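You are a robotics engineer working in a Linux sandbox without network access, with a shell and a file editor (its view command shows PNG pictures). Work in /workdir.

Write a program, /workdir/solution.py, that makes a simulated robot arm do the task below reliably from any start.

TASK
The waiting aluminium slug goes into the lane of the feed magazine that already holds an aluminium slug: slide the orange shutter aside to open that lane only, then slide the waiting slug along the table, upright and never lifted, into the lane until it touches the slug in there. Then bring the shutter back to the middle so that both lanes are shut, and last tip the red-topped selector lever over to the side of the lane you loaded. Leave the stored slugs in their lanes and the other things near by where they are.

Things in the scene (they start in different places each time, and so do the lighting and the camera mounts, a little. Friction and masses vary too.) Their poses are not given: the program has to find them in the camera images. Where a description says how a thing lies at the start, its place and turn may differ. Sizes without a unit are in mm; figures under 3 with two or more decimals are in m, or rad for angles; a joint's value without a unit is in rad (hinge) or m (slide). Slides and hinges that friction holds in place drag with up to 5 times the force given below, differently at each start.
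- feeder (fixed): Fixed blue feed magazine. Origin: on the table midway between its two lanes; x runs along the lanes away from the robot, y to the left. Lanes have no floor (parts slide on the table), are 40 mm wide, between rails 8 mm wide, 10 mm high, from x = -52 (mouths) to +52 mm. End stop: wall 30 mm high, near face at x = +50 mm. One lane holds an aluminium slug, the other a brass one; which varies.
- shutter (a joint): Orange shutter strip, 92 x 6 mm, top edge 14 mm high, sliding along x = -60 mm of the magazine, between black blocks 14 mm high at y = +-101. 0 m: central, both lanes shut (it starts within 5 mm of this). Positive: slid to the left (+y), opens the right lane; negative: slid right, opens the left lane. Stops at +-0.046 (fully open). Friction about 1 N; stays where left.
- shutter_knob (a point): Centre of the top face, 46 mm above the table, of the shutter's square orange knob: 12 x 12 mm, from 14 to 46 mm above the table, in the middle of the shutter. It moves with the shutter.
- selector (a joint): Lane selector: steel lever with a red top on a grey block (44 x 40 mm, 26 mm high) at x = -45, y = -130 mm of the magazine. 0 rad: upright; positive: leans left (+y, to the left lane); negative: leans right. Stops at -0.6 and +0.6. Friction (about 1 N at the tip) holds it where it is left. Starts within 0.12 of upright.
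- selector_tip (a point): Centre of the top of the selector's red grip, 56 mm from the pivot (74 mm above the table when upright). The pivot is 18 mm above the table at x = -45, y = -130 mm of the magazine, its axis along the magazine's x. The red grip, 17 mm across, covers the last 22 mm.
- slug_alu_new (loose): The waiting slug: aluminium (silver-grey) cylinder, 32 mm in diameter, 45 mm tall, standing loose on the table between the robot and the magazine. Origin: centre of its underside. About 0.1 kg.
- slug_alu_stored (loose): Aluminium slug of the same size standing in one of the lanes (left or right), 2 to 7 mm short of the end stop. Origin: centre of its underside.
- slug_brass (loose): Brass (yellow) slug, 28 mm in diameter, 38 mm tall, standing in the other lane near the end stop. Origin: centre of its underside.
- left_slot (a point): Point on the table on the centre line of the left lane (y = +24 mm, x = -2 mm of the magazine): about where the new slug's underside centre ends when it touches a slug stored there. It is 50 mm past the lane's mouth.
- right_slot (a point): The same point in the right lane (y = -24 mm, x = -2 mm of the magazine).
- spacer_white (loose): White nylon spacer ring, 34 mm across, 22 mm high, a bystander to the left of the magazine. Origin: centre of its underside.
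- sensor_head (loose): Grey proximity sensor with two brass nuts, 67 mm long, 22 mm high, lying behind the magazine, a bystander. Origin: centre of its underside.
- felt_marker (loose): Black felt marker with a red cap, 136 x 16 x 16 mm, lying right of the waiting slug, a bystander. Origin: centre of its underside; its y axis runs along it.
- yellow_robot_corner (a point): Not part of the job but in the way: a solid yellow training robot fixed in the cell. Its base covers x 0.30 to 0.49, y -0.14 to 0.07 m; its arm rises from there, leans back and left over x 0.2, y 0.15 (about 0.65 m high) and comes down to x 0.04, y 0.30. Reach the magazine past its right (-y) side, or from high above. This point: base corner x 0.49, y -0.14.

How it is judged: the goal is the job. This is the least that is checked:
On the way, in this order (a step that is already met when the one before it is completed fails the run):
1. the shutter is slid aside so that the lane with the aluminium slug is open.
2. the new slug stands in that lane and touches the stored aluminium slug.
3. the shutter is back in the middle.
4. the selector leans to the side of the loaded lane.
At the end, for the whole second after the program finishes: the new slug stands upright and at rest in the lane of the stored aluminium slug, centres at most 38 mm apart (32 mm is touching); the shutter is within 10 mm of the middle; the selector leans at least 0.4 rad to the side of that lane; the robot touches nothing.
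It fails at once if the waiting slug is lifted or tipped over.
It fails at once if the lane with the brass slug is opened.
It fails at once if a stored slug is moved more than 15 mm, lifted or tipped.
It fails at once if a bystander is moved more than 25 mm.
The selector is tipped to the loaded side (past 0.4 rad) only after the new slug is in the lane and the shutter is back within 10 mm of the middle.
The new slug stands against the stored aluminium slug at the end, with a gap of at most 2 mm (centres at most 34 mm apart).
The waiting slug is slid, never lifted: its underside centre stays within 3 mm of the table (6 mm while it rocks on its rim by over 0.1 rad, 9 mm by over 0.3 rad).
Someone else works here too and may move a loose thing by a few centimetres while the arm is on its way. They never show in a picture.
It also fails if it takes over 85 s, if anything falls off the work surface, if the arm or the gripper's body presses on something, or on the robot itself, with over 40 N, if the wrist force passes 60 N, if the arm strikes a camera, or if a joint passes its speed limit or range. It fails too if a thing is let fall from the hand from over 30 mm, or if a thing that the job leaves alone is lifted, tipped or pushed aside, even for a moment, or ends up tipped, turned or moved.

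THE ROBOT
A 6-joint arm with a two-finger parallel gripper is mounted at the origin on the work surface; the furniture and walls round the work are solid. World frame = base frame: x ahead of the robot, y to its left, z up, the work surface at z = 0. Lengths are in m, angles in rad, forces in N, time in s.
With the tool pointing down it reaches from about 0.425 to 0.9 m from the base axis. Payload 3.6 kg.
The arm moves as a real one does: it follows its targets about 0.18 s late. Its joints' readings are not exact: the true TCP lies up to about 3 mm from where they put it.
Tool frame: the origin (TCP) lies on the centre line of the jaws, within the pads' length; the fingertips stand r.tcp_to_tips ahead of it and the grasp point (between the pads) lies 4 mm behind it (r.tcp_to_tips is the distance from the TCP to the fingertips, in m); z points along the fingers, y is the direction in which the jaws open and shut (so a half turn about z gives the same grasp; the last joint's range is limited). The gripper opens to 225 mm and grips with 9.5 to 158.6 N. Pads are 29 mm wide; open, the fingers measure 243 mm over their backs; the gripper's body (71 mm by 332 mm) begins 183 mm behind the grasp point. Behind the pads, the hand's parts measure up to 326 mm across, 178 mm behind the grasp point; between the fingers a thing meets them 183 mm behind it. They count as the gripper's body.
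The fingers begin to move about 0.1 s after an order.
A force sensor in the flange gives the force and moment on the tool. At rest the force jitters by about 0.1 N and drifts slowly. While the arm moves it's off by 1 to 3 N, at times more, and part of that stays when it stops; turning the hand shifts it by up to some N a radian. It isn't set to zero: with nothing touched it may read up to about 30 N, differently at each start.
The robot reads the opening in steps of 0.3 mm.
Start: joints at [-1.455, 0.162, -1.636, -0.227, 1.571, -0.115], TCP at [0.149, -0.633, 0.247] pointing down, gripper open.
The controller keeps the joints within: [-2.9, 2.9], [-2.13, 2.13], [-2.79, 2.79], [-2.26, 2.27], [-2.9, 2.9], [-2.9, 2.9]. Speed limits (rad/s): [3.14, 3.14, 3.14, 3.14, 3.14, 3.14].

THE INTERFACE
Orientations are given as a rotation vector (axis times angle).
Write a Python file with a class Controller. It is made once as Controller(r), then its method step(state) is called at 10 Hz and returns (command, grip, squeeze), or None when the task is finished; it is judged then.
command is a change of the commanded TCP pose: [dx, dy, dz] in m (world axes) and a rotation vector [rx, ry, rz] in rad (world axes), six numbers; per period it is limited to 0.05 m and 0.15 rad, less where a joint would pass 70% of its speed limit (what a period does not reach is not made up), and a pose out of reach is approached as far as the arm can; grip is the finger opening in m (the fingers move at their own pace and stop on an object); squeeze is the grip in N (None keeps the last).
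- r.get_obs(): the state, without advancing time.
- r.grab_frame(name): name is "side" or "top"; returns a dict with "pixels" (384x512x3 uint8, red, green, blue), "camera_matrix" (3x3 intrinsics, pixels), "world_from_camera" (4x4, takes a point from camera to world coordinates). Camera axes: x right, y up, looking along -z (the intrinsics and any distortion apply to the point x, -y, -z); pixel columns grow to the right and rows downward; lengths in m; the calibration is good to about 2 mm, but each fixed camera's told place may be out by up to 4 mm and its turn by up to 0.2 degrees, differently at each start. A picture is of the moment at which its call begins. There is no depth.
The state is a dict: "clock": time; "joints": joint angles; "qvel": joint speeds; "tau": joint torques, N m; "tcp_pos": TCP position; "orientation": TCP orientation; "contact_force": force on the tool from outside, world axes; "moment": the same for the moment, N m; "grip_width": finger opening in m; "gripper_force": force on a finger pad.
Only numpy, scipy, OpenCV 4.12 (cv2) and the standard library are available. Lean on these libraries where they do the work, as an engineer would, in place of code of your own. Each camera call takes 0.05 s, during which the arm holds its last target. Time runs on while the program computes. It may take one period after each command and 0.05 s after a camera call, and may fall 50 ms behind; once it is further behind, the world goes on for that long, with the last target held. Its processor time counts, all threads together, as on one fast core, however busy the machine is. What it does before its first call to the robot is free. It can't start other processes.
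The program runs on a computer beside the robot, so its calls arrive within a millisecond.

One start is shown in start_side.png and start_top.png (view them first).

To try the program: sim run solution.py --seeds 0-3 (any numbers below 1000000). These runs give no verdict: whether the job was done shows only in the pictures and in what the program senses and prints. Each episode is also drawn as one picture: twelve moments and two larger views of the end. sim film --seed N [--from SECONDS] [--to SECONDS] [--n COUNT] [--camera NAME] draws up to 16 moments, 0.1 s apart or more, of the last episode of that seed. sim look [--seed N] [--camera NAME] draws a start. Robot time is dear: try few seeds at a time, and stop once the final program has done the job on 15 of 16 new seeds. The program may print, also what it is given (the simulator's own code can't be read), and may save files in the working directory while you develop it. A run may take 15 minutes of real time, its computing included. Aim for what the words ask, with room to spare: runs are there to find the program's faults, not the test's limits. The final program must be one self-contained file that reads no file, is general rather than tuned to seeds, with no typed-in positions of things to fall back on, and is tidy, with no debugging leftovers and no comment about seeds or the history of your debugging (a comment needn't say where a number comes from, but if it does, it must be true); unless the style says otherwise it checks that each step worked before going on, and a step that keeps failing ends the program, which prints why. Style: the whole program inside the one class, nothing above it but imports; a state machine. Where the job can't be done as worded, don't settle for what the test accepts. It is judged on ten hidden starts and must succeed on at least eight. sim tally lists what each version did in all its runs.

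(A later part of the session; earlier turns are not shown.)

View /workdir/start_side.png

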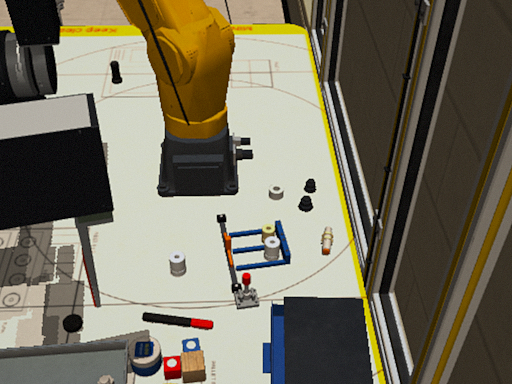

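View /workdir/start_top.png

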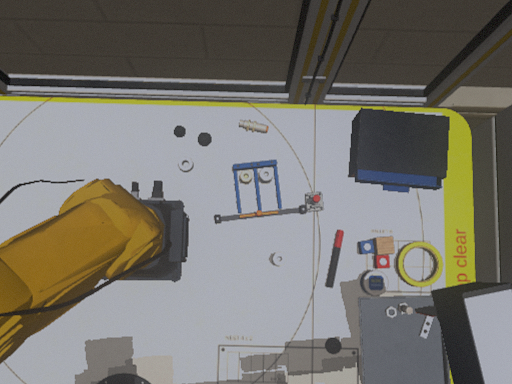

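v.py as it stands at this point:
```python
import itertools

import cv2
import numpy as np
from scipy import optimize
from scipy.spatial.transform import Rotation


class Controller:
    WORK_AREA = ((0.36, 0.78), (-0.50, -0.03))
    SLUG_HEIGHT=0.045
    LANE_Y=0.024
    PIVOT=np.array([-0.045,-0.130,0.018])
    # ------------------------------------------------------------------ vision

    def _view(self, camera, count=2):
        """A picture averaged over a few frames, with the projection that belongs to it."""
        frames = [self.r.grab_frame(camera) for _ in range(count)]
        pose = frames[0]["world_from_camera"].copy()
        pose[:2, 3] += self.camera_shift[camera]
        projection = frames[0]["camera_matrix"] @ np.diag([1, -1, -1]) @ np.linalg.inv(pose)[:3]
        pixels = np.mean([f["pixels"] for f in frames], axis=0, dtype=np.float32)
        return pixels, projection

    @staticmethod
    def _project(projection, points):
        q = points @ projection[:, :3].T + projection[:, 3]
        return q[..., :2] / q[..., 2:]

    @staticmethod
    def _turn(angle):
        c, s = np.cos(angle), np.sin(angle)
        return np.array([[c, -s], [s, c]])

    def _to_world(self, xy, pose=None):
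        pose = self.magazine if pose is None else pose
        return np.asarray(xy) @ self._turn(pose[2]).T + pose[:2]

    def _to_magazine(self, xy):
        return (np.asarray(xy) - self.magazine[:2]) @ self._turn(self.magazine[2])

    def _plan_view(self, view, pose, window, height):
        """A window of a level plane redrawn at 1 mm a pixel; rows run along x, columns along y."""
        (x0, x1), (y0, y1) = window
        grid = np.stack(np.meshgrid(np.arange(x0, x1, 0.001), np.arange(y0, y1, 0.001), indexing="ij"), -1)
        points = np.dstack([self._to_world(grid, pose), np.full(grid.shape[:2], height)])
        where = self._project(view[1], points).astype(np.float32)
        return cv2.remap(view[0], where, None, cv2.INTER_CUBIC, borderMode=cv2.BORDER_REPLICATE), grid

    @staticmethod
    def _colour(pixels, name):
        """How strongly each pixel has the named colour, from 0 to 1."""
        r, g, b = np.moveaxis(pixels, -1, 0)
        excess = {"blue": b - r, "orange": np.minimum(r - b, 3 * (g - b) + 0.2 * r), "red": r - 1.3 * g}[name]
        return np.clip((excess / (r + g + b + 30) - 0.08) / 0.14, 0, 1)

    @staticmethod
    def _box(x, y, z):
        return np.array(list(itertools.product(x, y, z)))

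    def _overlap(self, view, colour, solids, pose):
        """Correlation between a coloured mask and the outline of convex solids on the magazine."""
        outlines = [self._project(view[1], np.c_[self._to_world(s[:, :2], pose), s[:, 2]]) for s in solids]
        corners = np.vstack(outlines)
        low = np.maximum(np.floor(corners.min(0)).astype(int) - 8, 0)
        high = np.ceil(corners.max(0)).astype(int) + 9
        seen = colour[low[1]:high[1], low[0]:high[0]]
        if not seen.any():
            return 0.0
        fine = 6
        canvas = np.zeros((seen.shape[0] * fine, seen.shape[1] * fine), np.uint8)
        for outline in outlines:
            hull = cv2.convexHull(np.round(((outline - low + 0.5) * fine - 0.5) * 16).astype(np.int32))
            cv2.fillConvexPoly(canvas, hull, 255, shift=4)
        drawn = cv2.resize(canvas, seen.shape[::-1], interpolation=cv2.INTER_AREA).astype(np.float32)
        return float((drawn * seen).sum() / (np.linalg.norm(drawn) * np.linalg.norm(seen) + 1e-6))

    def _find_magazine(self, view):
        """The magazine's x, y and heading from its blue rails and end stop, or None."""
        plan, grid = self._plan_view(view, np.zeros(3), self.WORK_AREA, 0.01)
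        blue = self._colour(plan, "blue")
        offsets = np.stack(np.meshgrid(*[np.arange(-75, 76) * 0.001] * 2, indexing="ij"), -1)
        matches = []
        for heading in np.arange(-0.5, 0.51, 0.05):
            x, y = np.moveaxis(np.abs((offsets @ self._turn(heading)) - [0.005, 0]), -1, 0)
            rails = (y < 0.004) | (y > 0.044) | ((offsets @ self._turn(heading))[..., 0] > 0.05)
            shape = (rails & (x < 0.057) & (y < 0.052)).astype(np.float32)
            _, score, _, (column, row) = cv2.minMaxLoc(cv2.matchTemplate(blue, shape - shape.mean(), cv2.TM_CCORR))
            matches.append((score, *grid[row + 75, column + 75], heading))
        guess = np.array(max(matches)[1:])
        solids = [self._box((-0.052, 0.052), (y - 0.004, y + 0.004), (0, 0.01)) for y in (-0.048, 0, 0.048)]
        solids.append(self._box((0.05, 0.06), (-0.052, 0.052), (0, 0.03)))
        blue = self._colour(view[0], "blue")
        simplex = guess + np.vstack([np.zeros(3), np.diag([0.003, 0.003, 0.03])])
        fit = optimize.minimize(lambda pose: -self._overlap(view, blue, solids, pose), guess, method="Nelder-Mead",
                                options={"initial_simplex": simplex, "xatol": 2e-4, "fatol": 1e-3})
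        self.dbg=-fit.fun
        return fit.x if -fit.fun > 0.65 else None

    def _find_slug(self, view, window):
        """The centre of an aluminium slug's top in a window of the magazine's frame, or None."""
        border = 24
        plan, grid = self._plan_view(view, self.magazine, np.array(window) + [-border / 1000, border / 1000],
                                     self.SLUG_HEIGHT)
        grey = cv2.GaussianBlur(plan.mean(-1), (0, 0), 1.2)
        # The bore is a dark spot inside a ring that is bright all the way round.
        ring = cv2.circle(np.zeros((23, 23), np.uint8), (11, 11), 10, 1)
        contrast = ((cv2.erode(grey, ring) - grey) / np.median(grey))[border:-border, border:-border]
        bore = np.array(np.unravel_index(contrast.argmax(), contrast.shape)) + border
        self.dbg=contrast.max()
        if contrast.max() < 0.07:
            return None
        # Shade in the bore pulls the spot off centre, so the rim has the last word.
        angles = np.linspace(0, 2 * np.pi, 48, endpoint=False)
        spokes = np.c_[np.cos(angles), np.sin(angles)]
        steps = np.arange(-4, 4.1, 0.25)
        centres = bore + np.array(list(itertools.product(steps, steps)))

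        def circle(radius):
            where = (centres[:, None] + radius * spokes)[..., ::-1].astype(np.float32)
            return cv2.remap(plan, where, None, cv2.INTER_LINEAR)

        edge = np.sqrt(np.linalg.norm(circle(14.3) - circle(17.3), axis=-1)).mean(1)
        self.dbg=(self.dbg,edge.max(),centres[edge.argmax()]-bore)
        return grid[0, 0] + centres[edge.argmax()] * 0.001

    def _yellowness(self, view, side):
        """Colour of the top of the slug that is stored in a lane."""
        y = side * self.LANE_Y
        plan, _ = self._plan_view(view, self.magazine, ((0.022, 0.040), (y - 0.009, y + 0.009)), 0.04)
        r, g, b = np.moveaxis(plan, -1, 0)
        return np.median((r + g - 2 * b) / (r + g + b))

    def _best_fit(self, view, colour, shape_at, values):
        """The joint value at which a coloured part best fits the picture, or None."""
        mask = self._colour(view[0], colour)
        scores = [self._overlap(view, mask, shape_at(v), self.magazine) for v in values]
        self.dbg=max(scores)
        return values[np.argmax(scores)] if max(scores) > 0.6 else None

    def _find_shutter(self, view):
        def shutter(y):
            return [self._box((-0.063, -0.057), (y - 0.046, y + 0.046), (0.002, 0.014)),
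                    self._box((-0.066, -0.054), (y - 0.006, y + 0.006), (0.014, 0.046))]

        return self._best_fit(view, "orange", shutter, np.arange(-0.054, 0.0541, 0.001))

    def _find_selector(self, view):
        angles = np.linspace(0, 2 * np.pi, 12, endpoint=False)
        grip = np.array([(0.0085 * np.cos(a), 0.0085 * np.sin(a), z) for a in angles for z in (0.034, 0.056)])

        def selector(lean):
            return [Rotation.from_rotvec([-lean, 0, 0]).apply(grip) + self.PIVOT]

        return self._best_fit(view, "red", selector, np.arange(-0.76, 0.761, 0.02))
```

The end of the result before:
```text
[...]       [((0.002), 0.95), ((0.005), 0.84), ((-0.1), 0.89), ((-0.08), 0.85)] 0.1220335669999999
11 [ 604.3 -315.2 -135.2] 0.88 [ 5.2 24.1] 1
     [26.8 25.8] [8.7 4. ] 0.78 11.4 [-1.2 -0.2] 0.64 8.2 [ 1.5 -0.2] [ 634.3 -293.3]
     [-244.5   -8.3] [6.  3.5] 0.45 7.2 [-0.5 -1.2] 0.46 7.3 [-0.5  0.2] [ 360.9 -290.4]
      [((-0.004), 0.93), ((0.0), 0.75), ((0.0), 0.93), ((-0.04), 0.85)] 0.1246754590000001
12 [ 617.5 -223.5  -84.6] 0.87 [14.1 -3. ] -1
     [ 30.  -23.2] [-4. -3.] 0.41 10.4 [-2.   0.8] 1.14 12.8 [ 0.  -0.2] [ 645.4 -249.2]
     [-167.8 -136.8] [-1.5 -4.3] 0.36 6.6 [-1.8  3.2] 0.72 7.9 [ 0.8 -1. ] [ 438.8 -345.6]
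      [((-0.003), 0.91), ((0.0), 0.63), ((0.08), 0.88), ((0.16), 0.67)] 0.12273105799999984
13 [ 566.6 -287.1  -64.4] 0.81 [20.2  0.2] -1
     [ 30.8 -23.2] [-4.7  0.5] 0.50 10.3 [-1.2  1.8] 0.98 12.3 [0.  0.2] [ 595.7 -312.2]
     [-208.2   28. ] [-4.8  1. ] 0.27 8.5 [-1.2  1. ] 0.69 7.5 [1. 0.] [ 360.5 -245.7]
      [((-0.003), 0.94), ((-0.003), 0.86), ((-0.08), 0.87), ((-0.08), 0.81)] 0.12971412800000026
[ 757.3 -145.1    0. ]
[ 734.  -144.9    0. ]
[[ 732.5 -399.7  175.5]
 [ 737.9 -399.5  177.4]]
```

```bash
cd /workdir; cat > head.txt <<'E'
import itertools

import cv2
import numpy as np
from scipy import optimize
from scipy.spatial.transform import Rotation


class Controller:
    """Loads the waiting aluminium slug into the lane that already holds one.

    A state machine: each state is a generator that yields one command a period and returns the
    name of the next state. Units are m, rad, N and s. The hand always points down; its heading is
    the direction along the pads, so that at the magazine's heading the jaws close across a lane.

    The cameras and the arm disagree by more than a lane's clearance. Feeling the shutter's stop and
    gripping the slug each measure that disagreement along one direction, and it is corrected for.
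    """

    PERIOD = 0.1
    TIME_LIMIT = 82.0
    TRIES = 3

    # The cell: where to search, and what the hand's body keeps away from.
    WORK_AREA = ((0.36, 0.78), (-0.50, -0.03))
    YELLOW_ROBOT = np.array([0.395, -0.035])
    YELLOW_ROBOT_RADIUS = 0.105
    WALL_X = 0.72

    # The magazine, in its own frame.
    LANE_Y = 0.024
    END_STOP_X = 0.050
    SHUTTER_X = -0.060
    SHUTTER_TRAVEL = 0.046
    LINE_UP_X = -0.105
    WAITING_AREA = ((-0.31, -0.075), (-0.19, 0.14))
    PIVOT = np.array([-0.045, -0.130, 0.018])
    SELECTOR_STOP = 0.6
    SELECTOR_RADIUS = 0.0085
    KNOB_WIDTH = 0.012
    SLUG_WIDTH = 0.032
    SLUG_HEIGHT = 0.045

    # The hand, and the heights of its fingertips above the table.
    BODY_HALF_SIZE = np.array([0.0355, 0.166])
    PAD_WIDTH = 0.029
    FINGER_THICKNESS = 0.009
    TRAVEL_HEIGHT = 0.100
    HOVER_HEIGHT = 0.062
    SELECTOR_HEIGHT = 0.058
    KNOB_HEIGHT = 0.027
    SLUG_GRIP_HEIGHT = 0.021
    KNOB_OPENING = 0.046
    SLUG_OPENING = 0.062

    def __init__(self, r):
        self.r = r
        self.obs = r.get_obs()
        self.states = {
            "survey": self._survey,
            "open shutter": self._open_shutter,
            "grip slug": self._grip_slug,
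            "load slug": self._load_slug,
            "close shutter": self._close_shutter,
            "tip selector": self._tip_selector,
            "inspect": self._inspect,
        }
        self.state = "survey"
        self.activity = self._survey()
        self.failures = dict.fromkeys(self.states, 0)

        # What the arm has been told so far.
        self.target = self._tip()
        self.rotation = Rotation.from_rotvec(self.obs["orientation"])
        along_pads = -self.rotation.as_matrix()[:, 0]
        self.heading = np.arctan2(*(-along_pads[1::-1]))
        self.opening = self.obs["grip_width"]
        self.squeeze = 25.0
        self.home = self.target.copy(), self.heading
        self.zero_force = self.obs["contact_force"]

        # What has been found out so far.
        self.camera_shift = {"top": np.zeros(2), "side": np.zeros(2)}
        self.magazine = None            # x, y and heading, as the cameras see it
        self.side = None                # +1 if the left lane is to be loaded, -1 for the right
        self.stored_x = None
        self.shutter = None
        self.selector = None
        self.touches = {}               # direction and size of each measured disagreement
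        self.correction = np.zeros(2)   # from a place seen to the arm's reading for that place
        self.held = np.zeros(2)         # the gripped slug's place in the hand's frame

    def step(self, state):
        self.obs = state
        if state["clock"] > self.TIME_LIMIT:
            print(f"Stopped: out of time in state '{self.state}'.")
            return None
        while self.state in self.states:
            try:
                return next(self.activity), self.opening, self.squeeze
            except StopIteration as finished:
                self.state = finished.value
                if self.state in self.states:
                    self.activity = self.states[self.state]()
        return None

    def _retry(self, reason, state=None):
        """The state to go on with after a failed check; one that keeps failing ends the program."""
        self.failures[self.state] += 1
        if self.failures[self.state] >= self.TRIES:
            print(f"Stopped in state '{self.state}': {reason}.")
            return "failed"
        print(f"Trying again after state '{self.state}': {reason}.")
        return state or self.state

    # ------------------------------------------------------------------ states

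    def _survey(self):
        """Find the magazine and the lane to load, and bring the two cameras into agreement."""
        yield from self._wait(0.1)
        top, side = self._view("top", 3), self._view("side", 3)
        self.magazine = self._find_magazine(top)
        if self.magazine is None:
            return self._retry("the magazine is not to be seen")
        left, right = self._yellowness(top, 1), self._yellowness(top, -1)
        if abs(left - right) < 0.03:
            return self._retry("brass and aluminium cannot be told apart")
        self.side = 1 if left < right else -1
        window = self._around((0.030, self.side * self.LANE_Y), 0.016)
        from_top, from_side = self._find_slug(top, window), self._find_slug(side, window)
        self.shutter, self.selector = self._find_shutter(top), self._find_selector(top)
        if any(found is None for found in (from_top, from_side, self.shutter, self.selector)):
            return self._retry("the stored slug, the shutter or the selector is not to be seen")
        self.stored_x = from_top[0]
        # The cameras meet part way; the slanting side camera is trusted less in y.
        apart = self._to_world(from_side) - self._to_world(from_top)
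        self.camera_shift["top"] = apart * [0.5, 0.3]
        self.camera_shift["side"] = self.camera_shift["top"] - apart
        self.magazine[:2] += self.camera_shift["top"]
        return "open shutter"

    def _open_shutter(self):
        """Slide the shutter to its stop, which also shows the arm where the magazine is."""
        stop = np.array([self.SHUTTER_X, -self.side * self.SHUTTER_TRAVEL])
        if not (yield from self._take_knob()):
            return self._retry("the knob was not gripped")
        direction = -self.side * self._axis(1)
        felt = yield from self._move(self._place(stop + [0, self.side * 0.010], self.KNOB_HEIGHT), speed=0.03, limit=15)
        felt = not felt or (yield from self._feel(direction, 0.022, 11))
        if felt:
            self._note_touch("shutter", stop)
        yield from self._let_go(self.KNOB_OPENING)
        if not self._shutter_is_at(stop[1], 0.007) or not felt:
            return self._retry("the shutter did not reach its stop")
        return "grip slug"

    def _grip_slug(self):
        """Close in on the waiting slug, looking again at every stage in case it has been moved."""
        slug = self._find_slug(self._view("side"), self.WAITING_AREA)
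        if slug is None:
            yield from self._travel(*self.home)
            return self._retry("the waiting slug is not to be seen")
        self.opening = self.SLUG_OPENING
        for _ in range(4):
            heading = self._pick_heading(slug)
            yield from self._travel(self._place(slug, self.HOVER_HEIGHT), heading)
            before, slug = slug, self._find_slug(self._view("side"), self.WAITING_AREA)
            if slug is None:
                yield from self._rise()
                return self._retry("the waiting slug went out of sight")
            if np.linalg.norm(slug - before) < 0.004:
                break
        else:
            return self._retry("the waiting slug keeps moving")

        arrived = yield from self._move(self._place(slug, self.SLUG_GRIP_HEIGHT), speed=0.04, limit=8)
        if not arrived or self._find_slug(self._view("side"), self._around(slug, 0.007)) is None:
            yield from self._rise()
            return self._retry("the slug is not between the fingers")
        width = yield from self._close(self.SLUG_WIDTH)
        slug = self._find_slug(self._view("side"), self._around(slug, 0.016))
        if slug is not None and abs(width - self.SLUG_WIDTH) < 0.002:
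            self._note_touch("slug", slug)
            self.held = (self._place(slug, 0) - self._tip())[:2] @ self._turn(self.heading)
            if abs(self.held[0]) < 0.008:
                return "load slug"
        yield from self._let_go(self.SLUG_OPENING)
        return self._retry("the slug was not gripped squarely")

    def _load_slug(self):
        """Slide the slug to the lane's mouth and along the lane until the stored slug stops it."""
        lane = self.side * self.LANE_Y
        start = self._slug_in_hand()
        route = [(self.LINE_UP_X, lane), (-0.080, lane)]
        if start[0] > self.LINE_UP_X:
            route.insert(0, (self.LINE_UP_X, start[1]))
        free = True
        for point in route:
            free = free and (yield from self._slide(point, 0.07))
        contact_x = self.stored_x - self.SLUG_WIDTH
        free = free and (yield from self._slide((-0.040, lane), 0.015))
        free = free and (yield from self._slide((contact_x - 0.006, lane), 0.03))
        felt = free and (yield from self._feel(self._axis(0), 0.024, 6))
        end = self._slug_in_hand()
        print('end',end,free,felt)
        yield from self._let_go(self.SLUG_WIDTH + 0.010)
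        if felt and self._slugs_touch(self._view("side")):
            return "close shutter"
        print(f"Stopped: the slug got no further than x = {end[0]:.3f} m of the magazine.")
        return "failed"

    def _close_shutter(self):
        if not (yield from self._take_knob()):
            return self._retry("the knob was not gripped")
        yield from self._move(self._place((self.SHUTTER_X, 0), self.KNOB_HEIGHT), speed=0.04, limit=15)
        yield from self._let_go(self.KNOB_OPENING)
        if not self._shutter_is_at(0, 0.006):
            return self._retry("the shutter is not in the middle")
        return "tip selector"

    def _tip_selector(self):
        """Push the lever over to its stop with the back of the closed fingers."""
        def pushing_place(lean, gap):
            reach = (self.SELECTOR_HEIGHT - self.PIVOT[2]) * np.tan(lean) - self.SELECTOR_RADIUS / np.cos(lean)
            y = self.PIVOT[1] + self.side * (reach - self.FINGER_THICKNESS - gap)
            return self._place((self.PIVOT[0], y), self.SELECTOR_HEIGHT)

        self.opening = 0.0
        start = pushing_place(min(self.side * self.selector, 0), 0.014)
        yield from self._travel(np.r_[start[:2], self.TRAVEL_HEIGHT], self.magazine[2])
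        if not (yield from self._move(start, speed=0.06, limit=8)):
            yield from self._rise()
            return self._retry("something is in the way beside the selector")
        direction = self.side * self._axis(1)
        felt = not (yield from self._move(pushing_place(self.SELECTOR_STOP, 0.006), speed=0.03, limit=15))
        felt = felt or (yield from self._feel(direction, 0.012, 12))
        print('sel',felt,(self._tip()-pushing_place(self.SELECTOR_STOP, 0))@direction)
        yield from self._move(self.target - 0.006 * direction, speed=0.04)
        yield from self._rise()
        return "inspect"

    def _inspect(self):
        """Draw back out of the top camera's way and check the whole job."""
        yield from self._travel(*self.home)
        top = self._view("top", 3)
        shutter, selector = self._find_shutter(top), self._find_selector(top)
        if shutter is None or selector is None:
            return self._retry("the shutter or the selector is not to be seen")
        self.shutter, self.selector = shutter, selector
        if not self._slugs_touch(top):
            return self._retry("the slugs are not seen touching")
        if abs(shutter) > 0.006:
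            return self._retry("the shutter is not in the middle", "close shutter")
        if self.side * selector < 0.48:
            return self._retry("the selector does not lean far enough", "tip selector")
        print(f"Done: {'left' if self.side > 0 else 'right'} lane loaded, shutter at {shutter * 1000:.0f} mm, "
              f"selector at {selector:.2f} rad.")
        return "done"

    # ------------------------------------------------------------------ shared steps and checks

    def _take_knob(self):
        """Grip the shutter's knob, at a heading that is clear over the whole of its travel."""
        heading = self._clear_heading([(self.SHUTTER_X, 0), (self.SHUTTER_X, -self.side * self.SHUTTER_TRAVEL)])
        knob = (self.SHUTTER_X, self.shutter)
        self.opening = self.KNOB_OPENING
        yield from self._travel(self._place(knob, self.HOVER_HEIGHT), heading)
        if (yield from self._move(self._place(knob, self.KNOB_HEIGHT), speed=0.05, limit=8)):
            skew = heading - self.magazine[2]
            expected = self.KNOB_WIDTH * (abs(np.cos(skew)) + abs(np.sin(skew)))
            width = yield from self._close(expected)
            print('knob',width,expected,skew)
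            if abs(width - expected) < 0.004:
                return True
        yield from self._let_go(self.KNOB_OPENING)
        self._shutter_is_at(0, 0)
        return False

    def _shutter_is_at(self, y, tolerance):
        seen = self._find_shutter(self._view("side"))
        print('shutter',seen)
        if seen is None:
            return False
        self.shutter = y if abs(seen - y) < tolerance else seen
        return abs(seen - y) < tolerance

    def _slugs_touch(self, view):
        lane = self.side * self.LANE_Y
        stored = self._find_slug(view, self._around((0.032, lane), 0.010))
        new = self._find_slug(view, self._around((-0.002, lane), 0.012))
        print('slugs',stored,new)
        return stored is not None and new is not None and np.linalg.norm(stored - new) < self.SLUG_WIDTH + 0.002

    def _note_touch(self, name, point):
        """The jaws are now centred on a point of the magazine's frame: update the correction."""
        across = self._turn(self.heading)[:, 1]
        self.touches[name] = (*across, across @ (self._tip()[:2] - self._to_world(point)))
        rows = np.array(list(self.touches.values()))
        self.correction = np.linalg.lstsq(rows[:, :2], rows[:, 2], rcond=0.25)[0]
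        print('corr',self.correction)

    # ------------------------------------------------------------------ geometry

    def _axis(self, index):
        """One of the magazine's level axes in the world."""
        return np.r_[self._turn(self.magazine[2])[:, index], 0]

    def _place(self, point, height):
        """Where to send the fingertips for a point of the magazine's frame."""
        return np.r_[self._to_world(point) + self.correction, height]

    def _slug_in_hand(self):
        return self._to_magazine(self._tip()[:2] + self._turn(self.heading) @ self.held - self.correction)

    def _distance(self, centre, heading, half_size, point):
        """From a point to a rectangle."""
        return np.linalg.norm(np.maximum(np.abs((point - centre) @ self._turn(heading)) - half_size, 0))

    def _body_clearance(self, point, heading):
        centre = self._to_world(point)
        robot = self._distance(centre, heading, self.BODY_HALF_SIZE, self.YELLOW_ROBOT) - self.YELLOW_ROBOT_RADIUS
        wall = self.WALL_X - centre[0] - np.abs(self._turn(heading)[0]) @ self.BODY_HALF_SIZE
        return min(robot, wall)

    def _clear_heading(self, points, most=0.9):
        """The heading nearest the magazine's at which the hand's body is clear at all the points."""
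        return max(self.magazine[2] - np.arange(0, most, 0.03),
                   key=lambda heading: min(0.015, *(self._body_clearance(p, heading) for p in points)))

    def _pick_heading(self, slug):
        """The clear heading that best lets the side camera look between the fingers."""
        knob = self._to_world((self.SHUTTER_X, self.shutter))
        fingers = np.array([self.PAD_WIDTH / 2, self.SLUG_OPENING / 2 + self.FINGER_THICKNESS])

        def clearance(heading):
            to_knob = self._distance(self._to_world(slug), heading, fingers, knob) - self.KNOB_WIDTH / 2
            return min(0.012, to_knob, self._body_clearance(slug, heading))

        return max(np.arange(-np.pi / 2, 0, 0.05), key=clearance)

    # ------------------------------------------------------------------ motion

    def _tip(self):
        return self.obs["tcp_pos"] - [0, 0, self.r.tcp_to_tips]

    def _force(self):
        return self.obs["contact_force"] - self.zero_force

    def _command(self, target, heading):
        rotation = Rotation.from_euler("xz", [np.pi, heading])
        change = np.r_[target - self.target, (rotation * self.rotation.inv()).as_rotvec()]
        self.target, self.heading, self.rotation = np.array(target), heading, rotation
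        return change

    def _wait(self, seconds):
        for _ in range(round(seconds / self.PERIOD)):
            yield np.zeros(6)

    def _ramp(self, distance, turn, speed):
        """The shares of a move that are done after each period, easing in and out."""
        cruise = max(int(np.ceil(max(distance / speed, abs(turn) / 0.8) / self.PERIOD)), 1)
        steps = np.convolve(np.ones(cruise), np.hanning(7 if speed > 0.1 else 5)[1:-1])
        return np.cumsum(steps) / steps.sum()

    def _move(self, goal, heading=None, speed=0.25, limit=np.inf):
        """Move in a straight line; a force over the limit halts the arm and gives False."""
        start, first = self.target, self.heading
        turn = 0 if heading is None else heading - first
        for share in np.r_[self._ramp(np.linalg.norm(goal - start), turn, speed), 1, 1, 1]:
            if np.linalg.norm(self._force()) > limit:
                yield self._command(self._tip(), self.heading)
                return False
            yield self._command(start + share * (goal - start), first + share * turn)
        return True

    def _rise(self):
        if self.target[2] < self.TRAVEL_HEIGHT:
            yield from self._move(np.r_[self.target[:2], self.TRAVEL_HEIGHT], speed=0.15)

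    def _travel(self, goal, heading):
        """Go to a free place by way of the travel height, and zero the force reading there."""
        yield from self._rise()
        yield from self._move(np.r_[goal[:2], max(goal[2], self.TRAVEL_HEIGHT)], heading)
        if goal[2] < self.TRAVEL_HEIGHT:
            yield from self._move(goal, speed=0.15)
        yield from self._wait(0.1)
        print('res',self.target-self._tip())
        self.zero_force = self.obs["contact_force"]

    def _feel(self, direction, distance, force):
        """Creep in a direction until something resists with the force; False if nothing does."""
        start = self.target
        while (self.target - start) @ direction < distance:
            resistance = -self._force() @ direction
            if resistance > force:
                yield self._command(self.target - 0.0005 * direction, self.heading)
                yield from self._wait(0.2)
                return True
            yield self._command(self.target + 0.005 * self.PERIOD * direction, self.heading)
        return False

    def _slide(self, point, speed):
        """Slide the gripped slug to a point, giving way to the rails; False if it jams."""
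        heading = self._clear_heading([point], 0.3 if point[0] > -0.03 else 1.6)
        self.zero_force = self.obs["contact_force"]
        first, turn = self.heading, heading - self.heading
        start = self.target[:2] + self._turn(first) @ self.held
        goal = self._place(point, 0)[:2]
        for share in np.r_[self._ramp(np.linalg.norm(goal - start), turn, speed), 1, 1, 1]:
            if np.linalg.norm(self._force()) > 15:
                yield self._command(self._tip(), self.heading)
                return False
            heading = first + share * turn
            place = start + share * (goal - start) - self._turn(heading) @ self.held
            yield self._command(np.r_[place, self.target[2]], heading)
        return True

    def _close(self, width):
        """Close gently on a thing of about this width and give the width reached."""
        while self.opening > width - 0.006:
            self.opening -= 0.003
            yield from self._wait(0.1)
        self.opening = 0.0
        yield from self._wait(0.4)
        return self.obs["grip_width"]

    def _let_go(self, opening):
        self.opening = opening
        yield from self._wait(0.5)
        yield from self._rise()

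E
cat > dev.txt <<'E'

_step=Controller.step
import pickle,os
def step(s,st):
    if not hasattr(s,'log'): s.log=[]; s.views=[]; s.name=None
    o=_step(s,st)
    if s.name!=s.state: print(round(st['clock'],1),s.state); s.name=s.state
    s.log.append((st,s.target.copy(),s.heading,s.zero_force,s.state,s.opening))
    if o is None:
        n='log_%d.pkl'%(abs(s.magazine[0]*1e4)); print(n,s.magazine); pickle.dump((s.log,s.views,s.magazine,s.side),open(n,'wb'))
    return o
Controller.step=step
_view=Controller._view
def view(s,c,n=2):
    v=_view(s,c,n); s.views.append((s.obs['clock'],c,v)); return v
Controller._view=view
E
python3 - <<'E'
h=open('head.txt').read()
h=h.replace('''        along_pads = -self.rotation.as_matrix()[:, 0]
        self.heading = np.arctan2(*(-along_pads[1::-1]))
''','''        self.heading = self.rotation.as_euler("xyz")[2]
''')
open('head.txt','w').write(h)
v=open('vis.txt').read()
v='\n'.join(l for l in v.split('\n') if 'self.dbg' not in l)
v=v.replace('contrast.max() < 0.07','contrast.max() < 0.2')
v=v.replace('''    def _plan_view(''','''    @staticmethod
    def _around(point, reach):
        return [(value - reach, value + reach) for value in point]

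    def _plan_view(''')
open('vis.txt','w').write(v)
from scipy.spatial.transform import Rotation as R
print(R.from_rotvec([-2.462,1.9505,0.001]).as_euler('xyz'))
E
cat head.txt vis.txt dev.txt > dev.py; sim run dev.py --seeds 3 --film
```

```text
[-3.14152530e+00  8.65710600e-04 -1.33998511e+00]
seed 3: ran (24.27 s, 0.07 s of it while the program computed)
  peaks (forces smoothed over 0.04 s; joint_speed as a share of its limit): {'wrist_N': 42.02, 'joint_speed': 0.14}; upsets: ['slug_alu_new was moved 25 mm at 1.7 s']
  printed:
    0.0 survey
    0.1 open shutter
    res [-0.00011066  0.00051806 -0.00079968]
    knob 0.013296 0.014237889774842973 -0.21
    corr [-0.00725468 -0.03924969]
    shutter 0.0030000000000000512
    Trying again after state 'open shutter': the shutter did not reach its stop.
    res [-0.00029063  0.00018815 -0.00075276]
    knob 0.000554 0.014237889774842973 -0.21
    shutter 4.85722573273506e-17
    Trying again after state 'open shutter': the knob was not gripped.
    res [-3.57047593e-05  4.90086505e-04 -7.41072241e-04]
    knob 0.000554 0.014237889774842973 -0.21
    shutter -0.002999999999999954
    Stopped in state 'open shutter': the knob was not gripped.
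    22.9 failed
    log_5798.pkl [ 0.57981637 -0.27694322  0.02722865]
seed 3 drawn, picture: /workdir/pics/film_15_3.png
1 run
```

View /workdir/pics/film_15_3.png

```bash
cd /workdir; cat > pl.py <<'E'
import pickle,sys,numpy as np
np.set_printoptions(precision=1,suppress=True,linewidth=200,floatmode='fixed',sign=' ')
L,V,M,side=pickle.load(open(sys.argv[1],'rb'))
c,s=np.cos(M[2]),np.sin(M[2]);R=np.array([[c,-s,0],[s,c,0],[0,0,1]]);o=np.r_[M[:2],0]
for st,t,h,z,n,op in L[::int(sys.argv[4]) if len(sys.argv)>4 else 1]:
    if float(sys.argv[2])<=st['clock']<=float(sys.argv[3]):
        print('%.1f'%st['clock'],(t-o)@R*1000,(st['tcp_pos']-[0,0,.008]-o)@R*1000,'%.2f'%(h-M[2]),(st['contact_force']-z)@R,'%.1f %.1f %.1f'%(op*1000,st['grip_width']*1000,st['gripper_force']))
E
python3 pl.py log_5798.pkl 3 10
```

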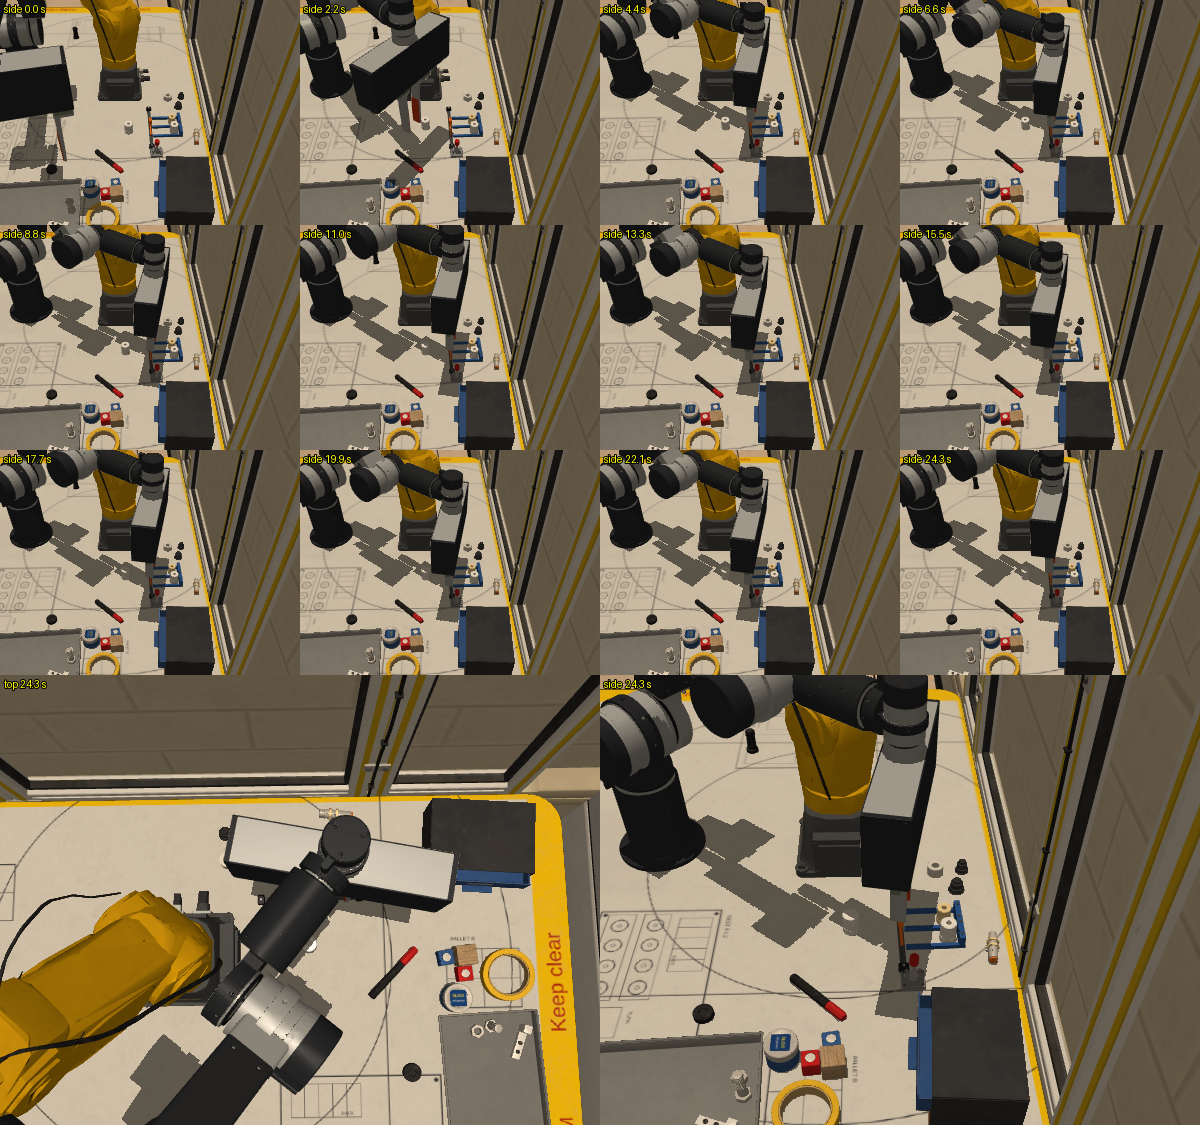

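```text
3.1 [-60.0   2.0 100.0] [-70.3  -3.5 103.2] -0.21 [-2.8  0.7 -0.7] 46.0 46.0 0.0
3.2 [-60.0   2.0 100.0] [-64.6   0.2 101.5] -0.21 [-1.3  1.7 -0.6] 46.0 46.0 0.0
3.3 [-60.0   2.0 100.0] [-62.0   1.3 100.9] -0.21 [-1.6  0.6 -0.4] 46.0 46.0 0.0
3.4 [-60.0   2.0  98.9] [-61.0   1.6 100.6] -0.21 [-2.0 -0.1 -0.1] 46.0 46.0 0.0
3.5 [-60.0   2.0  94.7] [-60.5   1.6 100.5] -0.21 [-2.0  0.2  0.2] 46.0 46.0 0.0
3.6 [-60.0   2.0  86.3] [-59.9   1.3 100.1] -0.21 [-2.8  0.5  0.3] 46.0 46.0 0.0
3.7 [-60.0   2.0  75.7] [-57.7  -0.3  99.5] -0.21 [-2.9  0.6  0.3] 46.0 46.0 0.0
3.8 [-60.0   2.0  67.3] [-56.3  -1.3  94.8] -0.21 [-0.9 -0.1  2.6] 46.0 46.0 0.0
3.9 [-60.0   2.0  63.1] [-57.7  -0.2  84.7] -0.21 [-2.1  0.6 -0.1] 46.0 46.0 0.0
4.0 [-60.0   2.0  62.0] [-58.9   0.7  74.8] -0.21 [-1.8 -0.5  0.2] 46.0 46.0 0.0
4.1 [-60.0   2.0  62.0] [-59.6   1.2  68.0] -0.21 [-2.3  0.0 -0.6] 46.0 46.0 0.0
4.2 [-60.0   2.0  62.0] [-59.8   1.4  64.6] -0.21 [-1.4  0.4 -0.5] 46.0 46.0 0.0
4.3 [-60.0   2.0  62.0] [-59.9   1.5  63.3] -0.21 [-1.3  0.2  0.2] 46.0 46.0 0.0
4.4 [-60.0   2.0  62.0] [-59.8   1.5  63.0] -0.21 [-1.8 -0.0  0.5] 46.0 46.0 0.0
4.5 [-60.0   2.0  60.8] [-59.9   1.5  62.8] -0.21 [ 0.0  0.0  0.0] 46.0 46.0 0.0
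4.6 [-60.0   2.0  57.0] [-59.9   1.5  62.6] -0.21 [-0.1  0.0  0.2] 46.0 46.0 0.0
4.7 [-60.0   2.0  52.0] [-59.9   1.5  61.8] -0.21 [-0.1  0.0  0.6] 46.0 46.0 0.0
4.8 [-60.0   2.0  47.0] [-59.9   1.5  59.3] -0.21 [-0.3 -0.1 -0.1] 46.0 46.0 0.0
4.9 [-60.0   2.0  42.0] [-60.0   1.6  55.4] -0.21 [ 0.4  0.8 -0.5] 46.0 46.0 0.0
5.0 [-60.0   2.0  37.0] [-60.1   1.6  50.6] -0.21 [-0.3  0.1 -0.5] 46.0 46.0 0.0
5.1 [-60.0   2.0  32.0] [-60.1   1.6  45.7] -0.21 [ 1.3 -0.9 -0.2] 46.0 46.0 0.0
5.2 [-60.0   2.0  28.2] [-60.1   1.6  40.7] -0.21 [ 0.2 -0.7 -0.5] 46.0 46.0 0.0
5.3 [-60.0   2.0  27.0] [-60.1   1.6  35.8] -0.21 [ 0.4 -0.2 -0.9] 46.0 46.0 0.0
5.4 [-60.0   2.0  27.0] [-60.1   1.7  31.6] -0.21 [ 0.5 -0.3 -0.8] 46.0 46.0 0.0
5.5 [-60.0   2.0  27.0] [-60.2   1.7  29.0] -0.21 [ 0.1 -0.1 -1.1] 46.0 46.0 0.0
5.6 [-60.0   2.0  27.0] [-60.1   1.6  28.0] -0.21 [ 0.4 -0.2 -0.4] 46.0 46.0 0.0
5.7 [-60.0   2.0  27.0] [-60.0   1.6  27.7] -0.21 [ 0.6 -0.3 -0.3] 43.0 46.0 0.0
5.8 [-60.0   2.0  27.0] [-60.0   1.6  27.7] -0.21 [ 0.7 -0.2 -0.4] 40.0 46.0 0.0
5.9 [-60.0   2.0  27.0] [-60.0   1.6  27.6] -0.21 [ 0.5  0.0 -0.4] 37.0 43.5 0.0
6.0 [-60.0   2.0  27.0] [-60.0   1.6  27.6] -0.21 [ 0.6 -0.1 -0.3] 34.0 40.4 0.0
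6.1 [-60.0   2.0  27.0] [-59.9   1.8  27.6] -0.21 [ 0.3 -0.1 -0.2] 31.0 37.4 0.0
6.2 [-60.0   2.0  27.0] [-59.9   1.8  27.6] -0.21 [ 0.4 -0.1 -0.2] 28.0 34.6 0.0
6.3 [-60.0   2.0  27.0] [-59.9   1.8  27.6] -0.21 [ 0.4 -0.1 -0.5] 25.0 31.6 0.0
6.4 [-60.0   2.0  27.0] [-59.9   1.8  27.6] -0.21 [ 0.3  0.1 -0.4] 22.0 28.5 0.0
6.5 [-60.0   2.0  27.0] [-59.9   1.8  27.5] -0.21 [ 0.1 -0.1 -0.3] 19.0 25.5 0.0
6.6 [-60.0   2.0  27.0] [-59.9   1.8  27.5] -0.21 [ 0.4  0.1 -0.3] 16.0 22.4 0.0
6.7 [-60.0   2.0  27.0] [-59.9   1.8  27.6] -0.21 [ 0.3 -0.1 -0.2] 13.0 19.4 0.0
6.8 [-60.0   2.0  27.0] [-59.5   2.3  27.5] -0.21 [-0.8  3.9  0.4] 10.0 16.6 1.8
6.9 [-60.0   2.0  27.0] [-59.4   2.6  27.5] -0.21 [ 0.5  3.8 -0.3] 7.0 13.6 9.2
7.0 [-60.0   2.0  27.0] [-59.4   2.6  27.5] -0.21 [ 0.5  3.8 -0.3] 0.0 13.3 25.0
7.1 [-60.0   2.0  27.0] [-59.4   2.6  27.5] -0.21 [ 0.5  3.6 -0.3] 0.0 13.3 25.0
7.2 [-60.0   2.0  27.0] [-59.4   2.6  27.5] -0.21 [ 0.4  3.7 -0.3] 0.0 13.3 25.0
7.3 [-60.0   2.0  27.0] [-59.3   2.6  27.5] -0.21 [ 0.4  3.8 -0.3] 0.0 13.3 25.0
7.4 [-60.0   2.7  27.0] [-59.4   2.6  27.5] -0.21 [ 0.3  3.7  0.0] 0.0 13.3 25.0
7.5 [-60.0   4.8  27.0] [-59.3   2.6  27.5] -0.21 [ 0.5  3.7 -0.3] 0.0 13.3 25.0
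7.6 [-60.0   7.7  27.0] [-59.3   2.7  27.5] -0.21 [-1.2 -4.1  1.7] 0.0 13.3 25.0
7.7 [-60.0  10.5  27.0] [-59.2   3.3  27.4] -0.21 [-4.4 -4.5 13.4] 0.0 13.3 25.0
7.8 [-59.1   4.2  27.2] [-59.1   4.2  27.2] -0.21 [-9.7 -4.9 28.9] 0.0 13.0 25.0
7.9 [-59.1   4.2  27.2] [-59.0   5.0  27.1] -0.21 [-13.6  -3.4  39.2] 46.0 13.0 25.0
8.0 [-59.1   4.2  27.2] [-59.0   4.9  27.1] -0.21 [-13.6  -3.0  38.7] 46.0 13.0 25.0
8.1 [-59.1   4.2  27.2] [-58.8   5.6  26.8] -0.21 [ 0.1 -1.1  0.3] 46.0 21.6 0.0
8.2 [-59.1   4.2  27.2] [-59.0   5.8  26.7] -0.21 [ 0.4 -1.3  0.9] 46.0 34.3 0.0
8.3 [-59.1   4.2  27.2] [-59.6   6.4  26.0] -0.21 [-0.2 -0.0 -0.6] 46.0 44.3 0.0
8.4 [-59.1   4.2  28.4] [-60.1   6.8  25.7] -0.21 [ 0.7  0.6 -0.4] 46.0 45.7 0.0
8.5 [-59.1   4.2  33.2] [-60.5   6.5  25.6] -0.21 [-0.2 -0.3 -0.4] 46.0 46.0 0.0
8.6 [-59.1   4.2  42.9] [-60.4   5.7  26.0] -0.21 [ 0.6 -0.4 -0.4] 46.0 46.0 0.0
8.7 [-59.1   4.2  56.3] [-60.8   5.5  28.4] -0.21 [ 0.2  0.1 -2.2] 46.0 46.0 0.0
8.8 [-59.1   4.2  70.9] [-60.3   4.9  36.2] -0.21 [-0.2  0.4 -2.3] 46.0 46.0 0.0
8.9 [-59.1   4.2  84.2] [-59.7   4.3  47.6] -0.21 [-0.4 -0.8 -1.7] 46.0 46.0 0.0
9.0 [-59.1   4.2  93.9] [-59.4   4.2  60.7] -0.21 [ 2.3 -0.9 -1.2] 46.0 46.0 0.0
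9.1 [-59.1   4.2  98.8] [-59.2   4.0  74.0] -0.21 [ 1.0  0.8 -0.4] 46.0 46.0 0.0
9.2 [-59.1   4.2 100.0] [-59.1   3.9  85.4] -0.21 [ 0.8 -0.5  1.0] 46.0 46.0 0.0
9.3 [-59.1   4.2 100.0] [-59.1   3.9  93.3] -0.21 [-0.5 -0.6 -0.0] 46.0 46.0 0.0
9.4 [-59.1   4.2 100.0] [-59.2   4.0  97.5] -0.21 [-0.5  0.0 -0.2] 46.0 46.0 0.0
9.5 [-59.1   4.2 100.0] [-59.3   4.0  99.2] -0.21 [ 0.0 -0.5 -0.6] 46.0 46.0 0.0
9.6 [-59.5   2.6 100.0] [-59.3   4.1  99.8] -0.21 [ 0.3 -0.2 -0.6] 46.0 46.0 0.0
9.8 [-61.0  -4.2 100.0] [-59.2   4.0 100.3] -0.21 [ 0.2  0.1 -0.8] 46.0 46.0 0.0
9.9 [-63.7 -15.9 100.0] [-59.3   2.8 100.7] -0.21 [ 0.4  0.8 -1.3] 46.0 46.0 0.0
10.0 [-66.4 -27.6 100.0] [-59.9  -1.9 102.3] -0.21 [ 0.6  1.3 -2.1] 46.0 46.0 0.0
```

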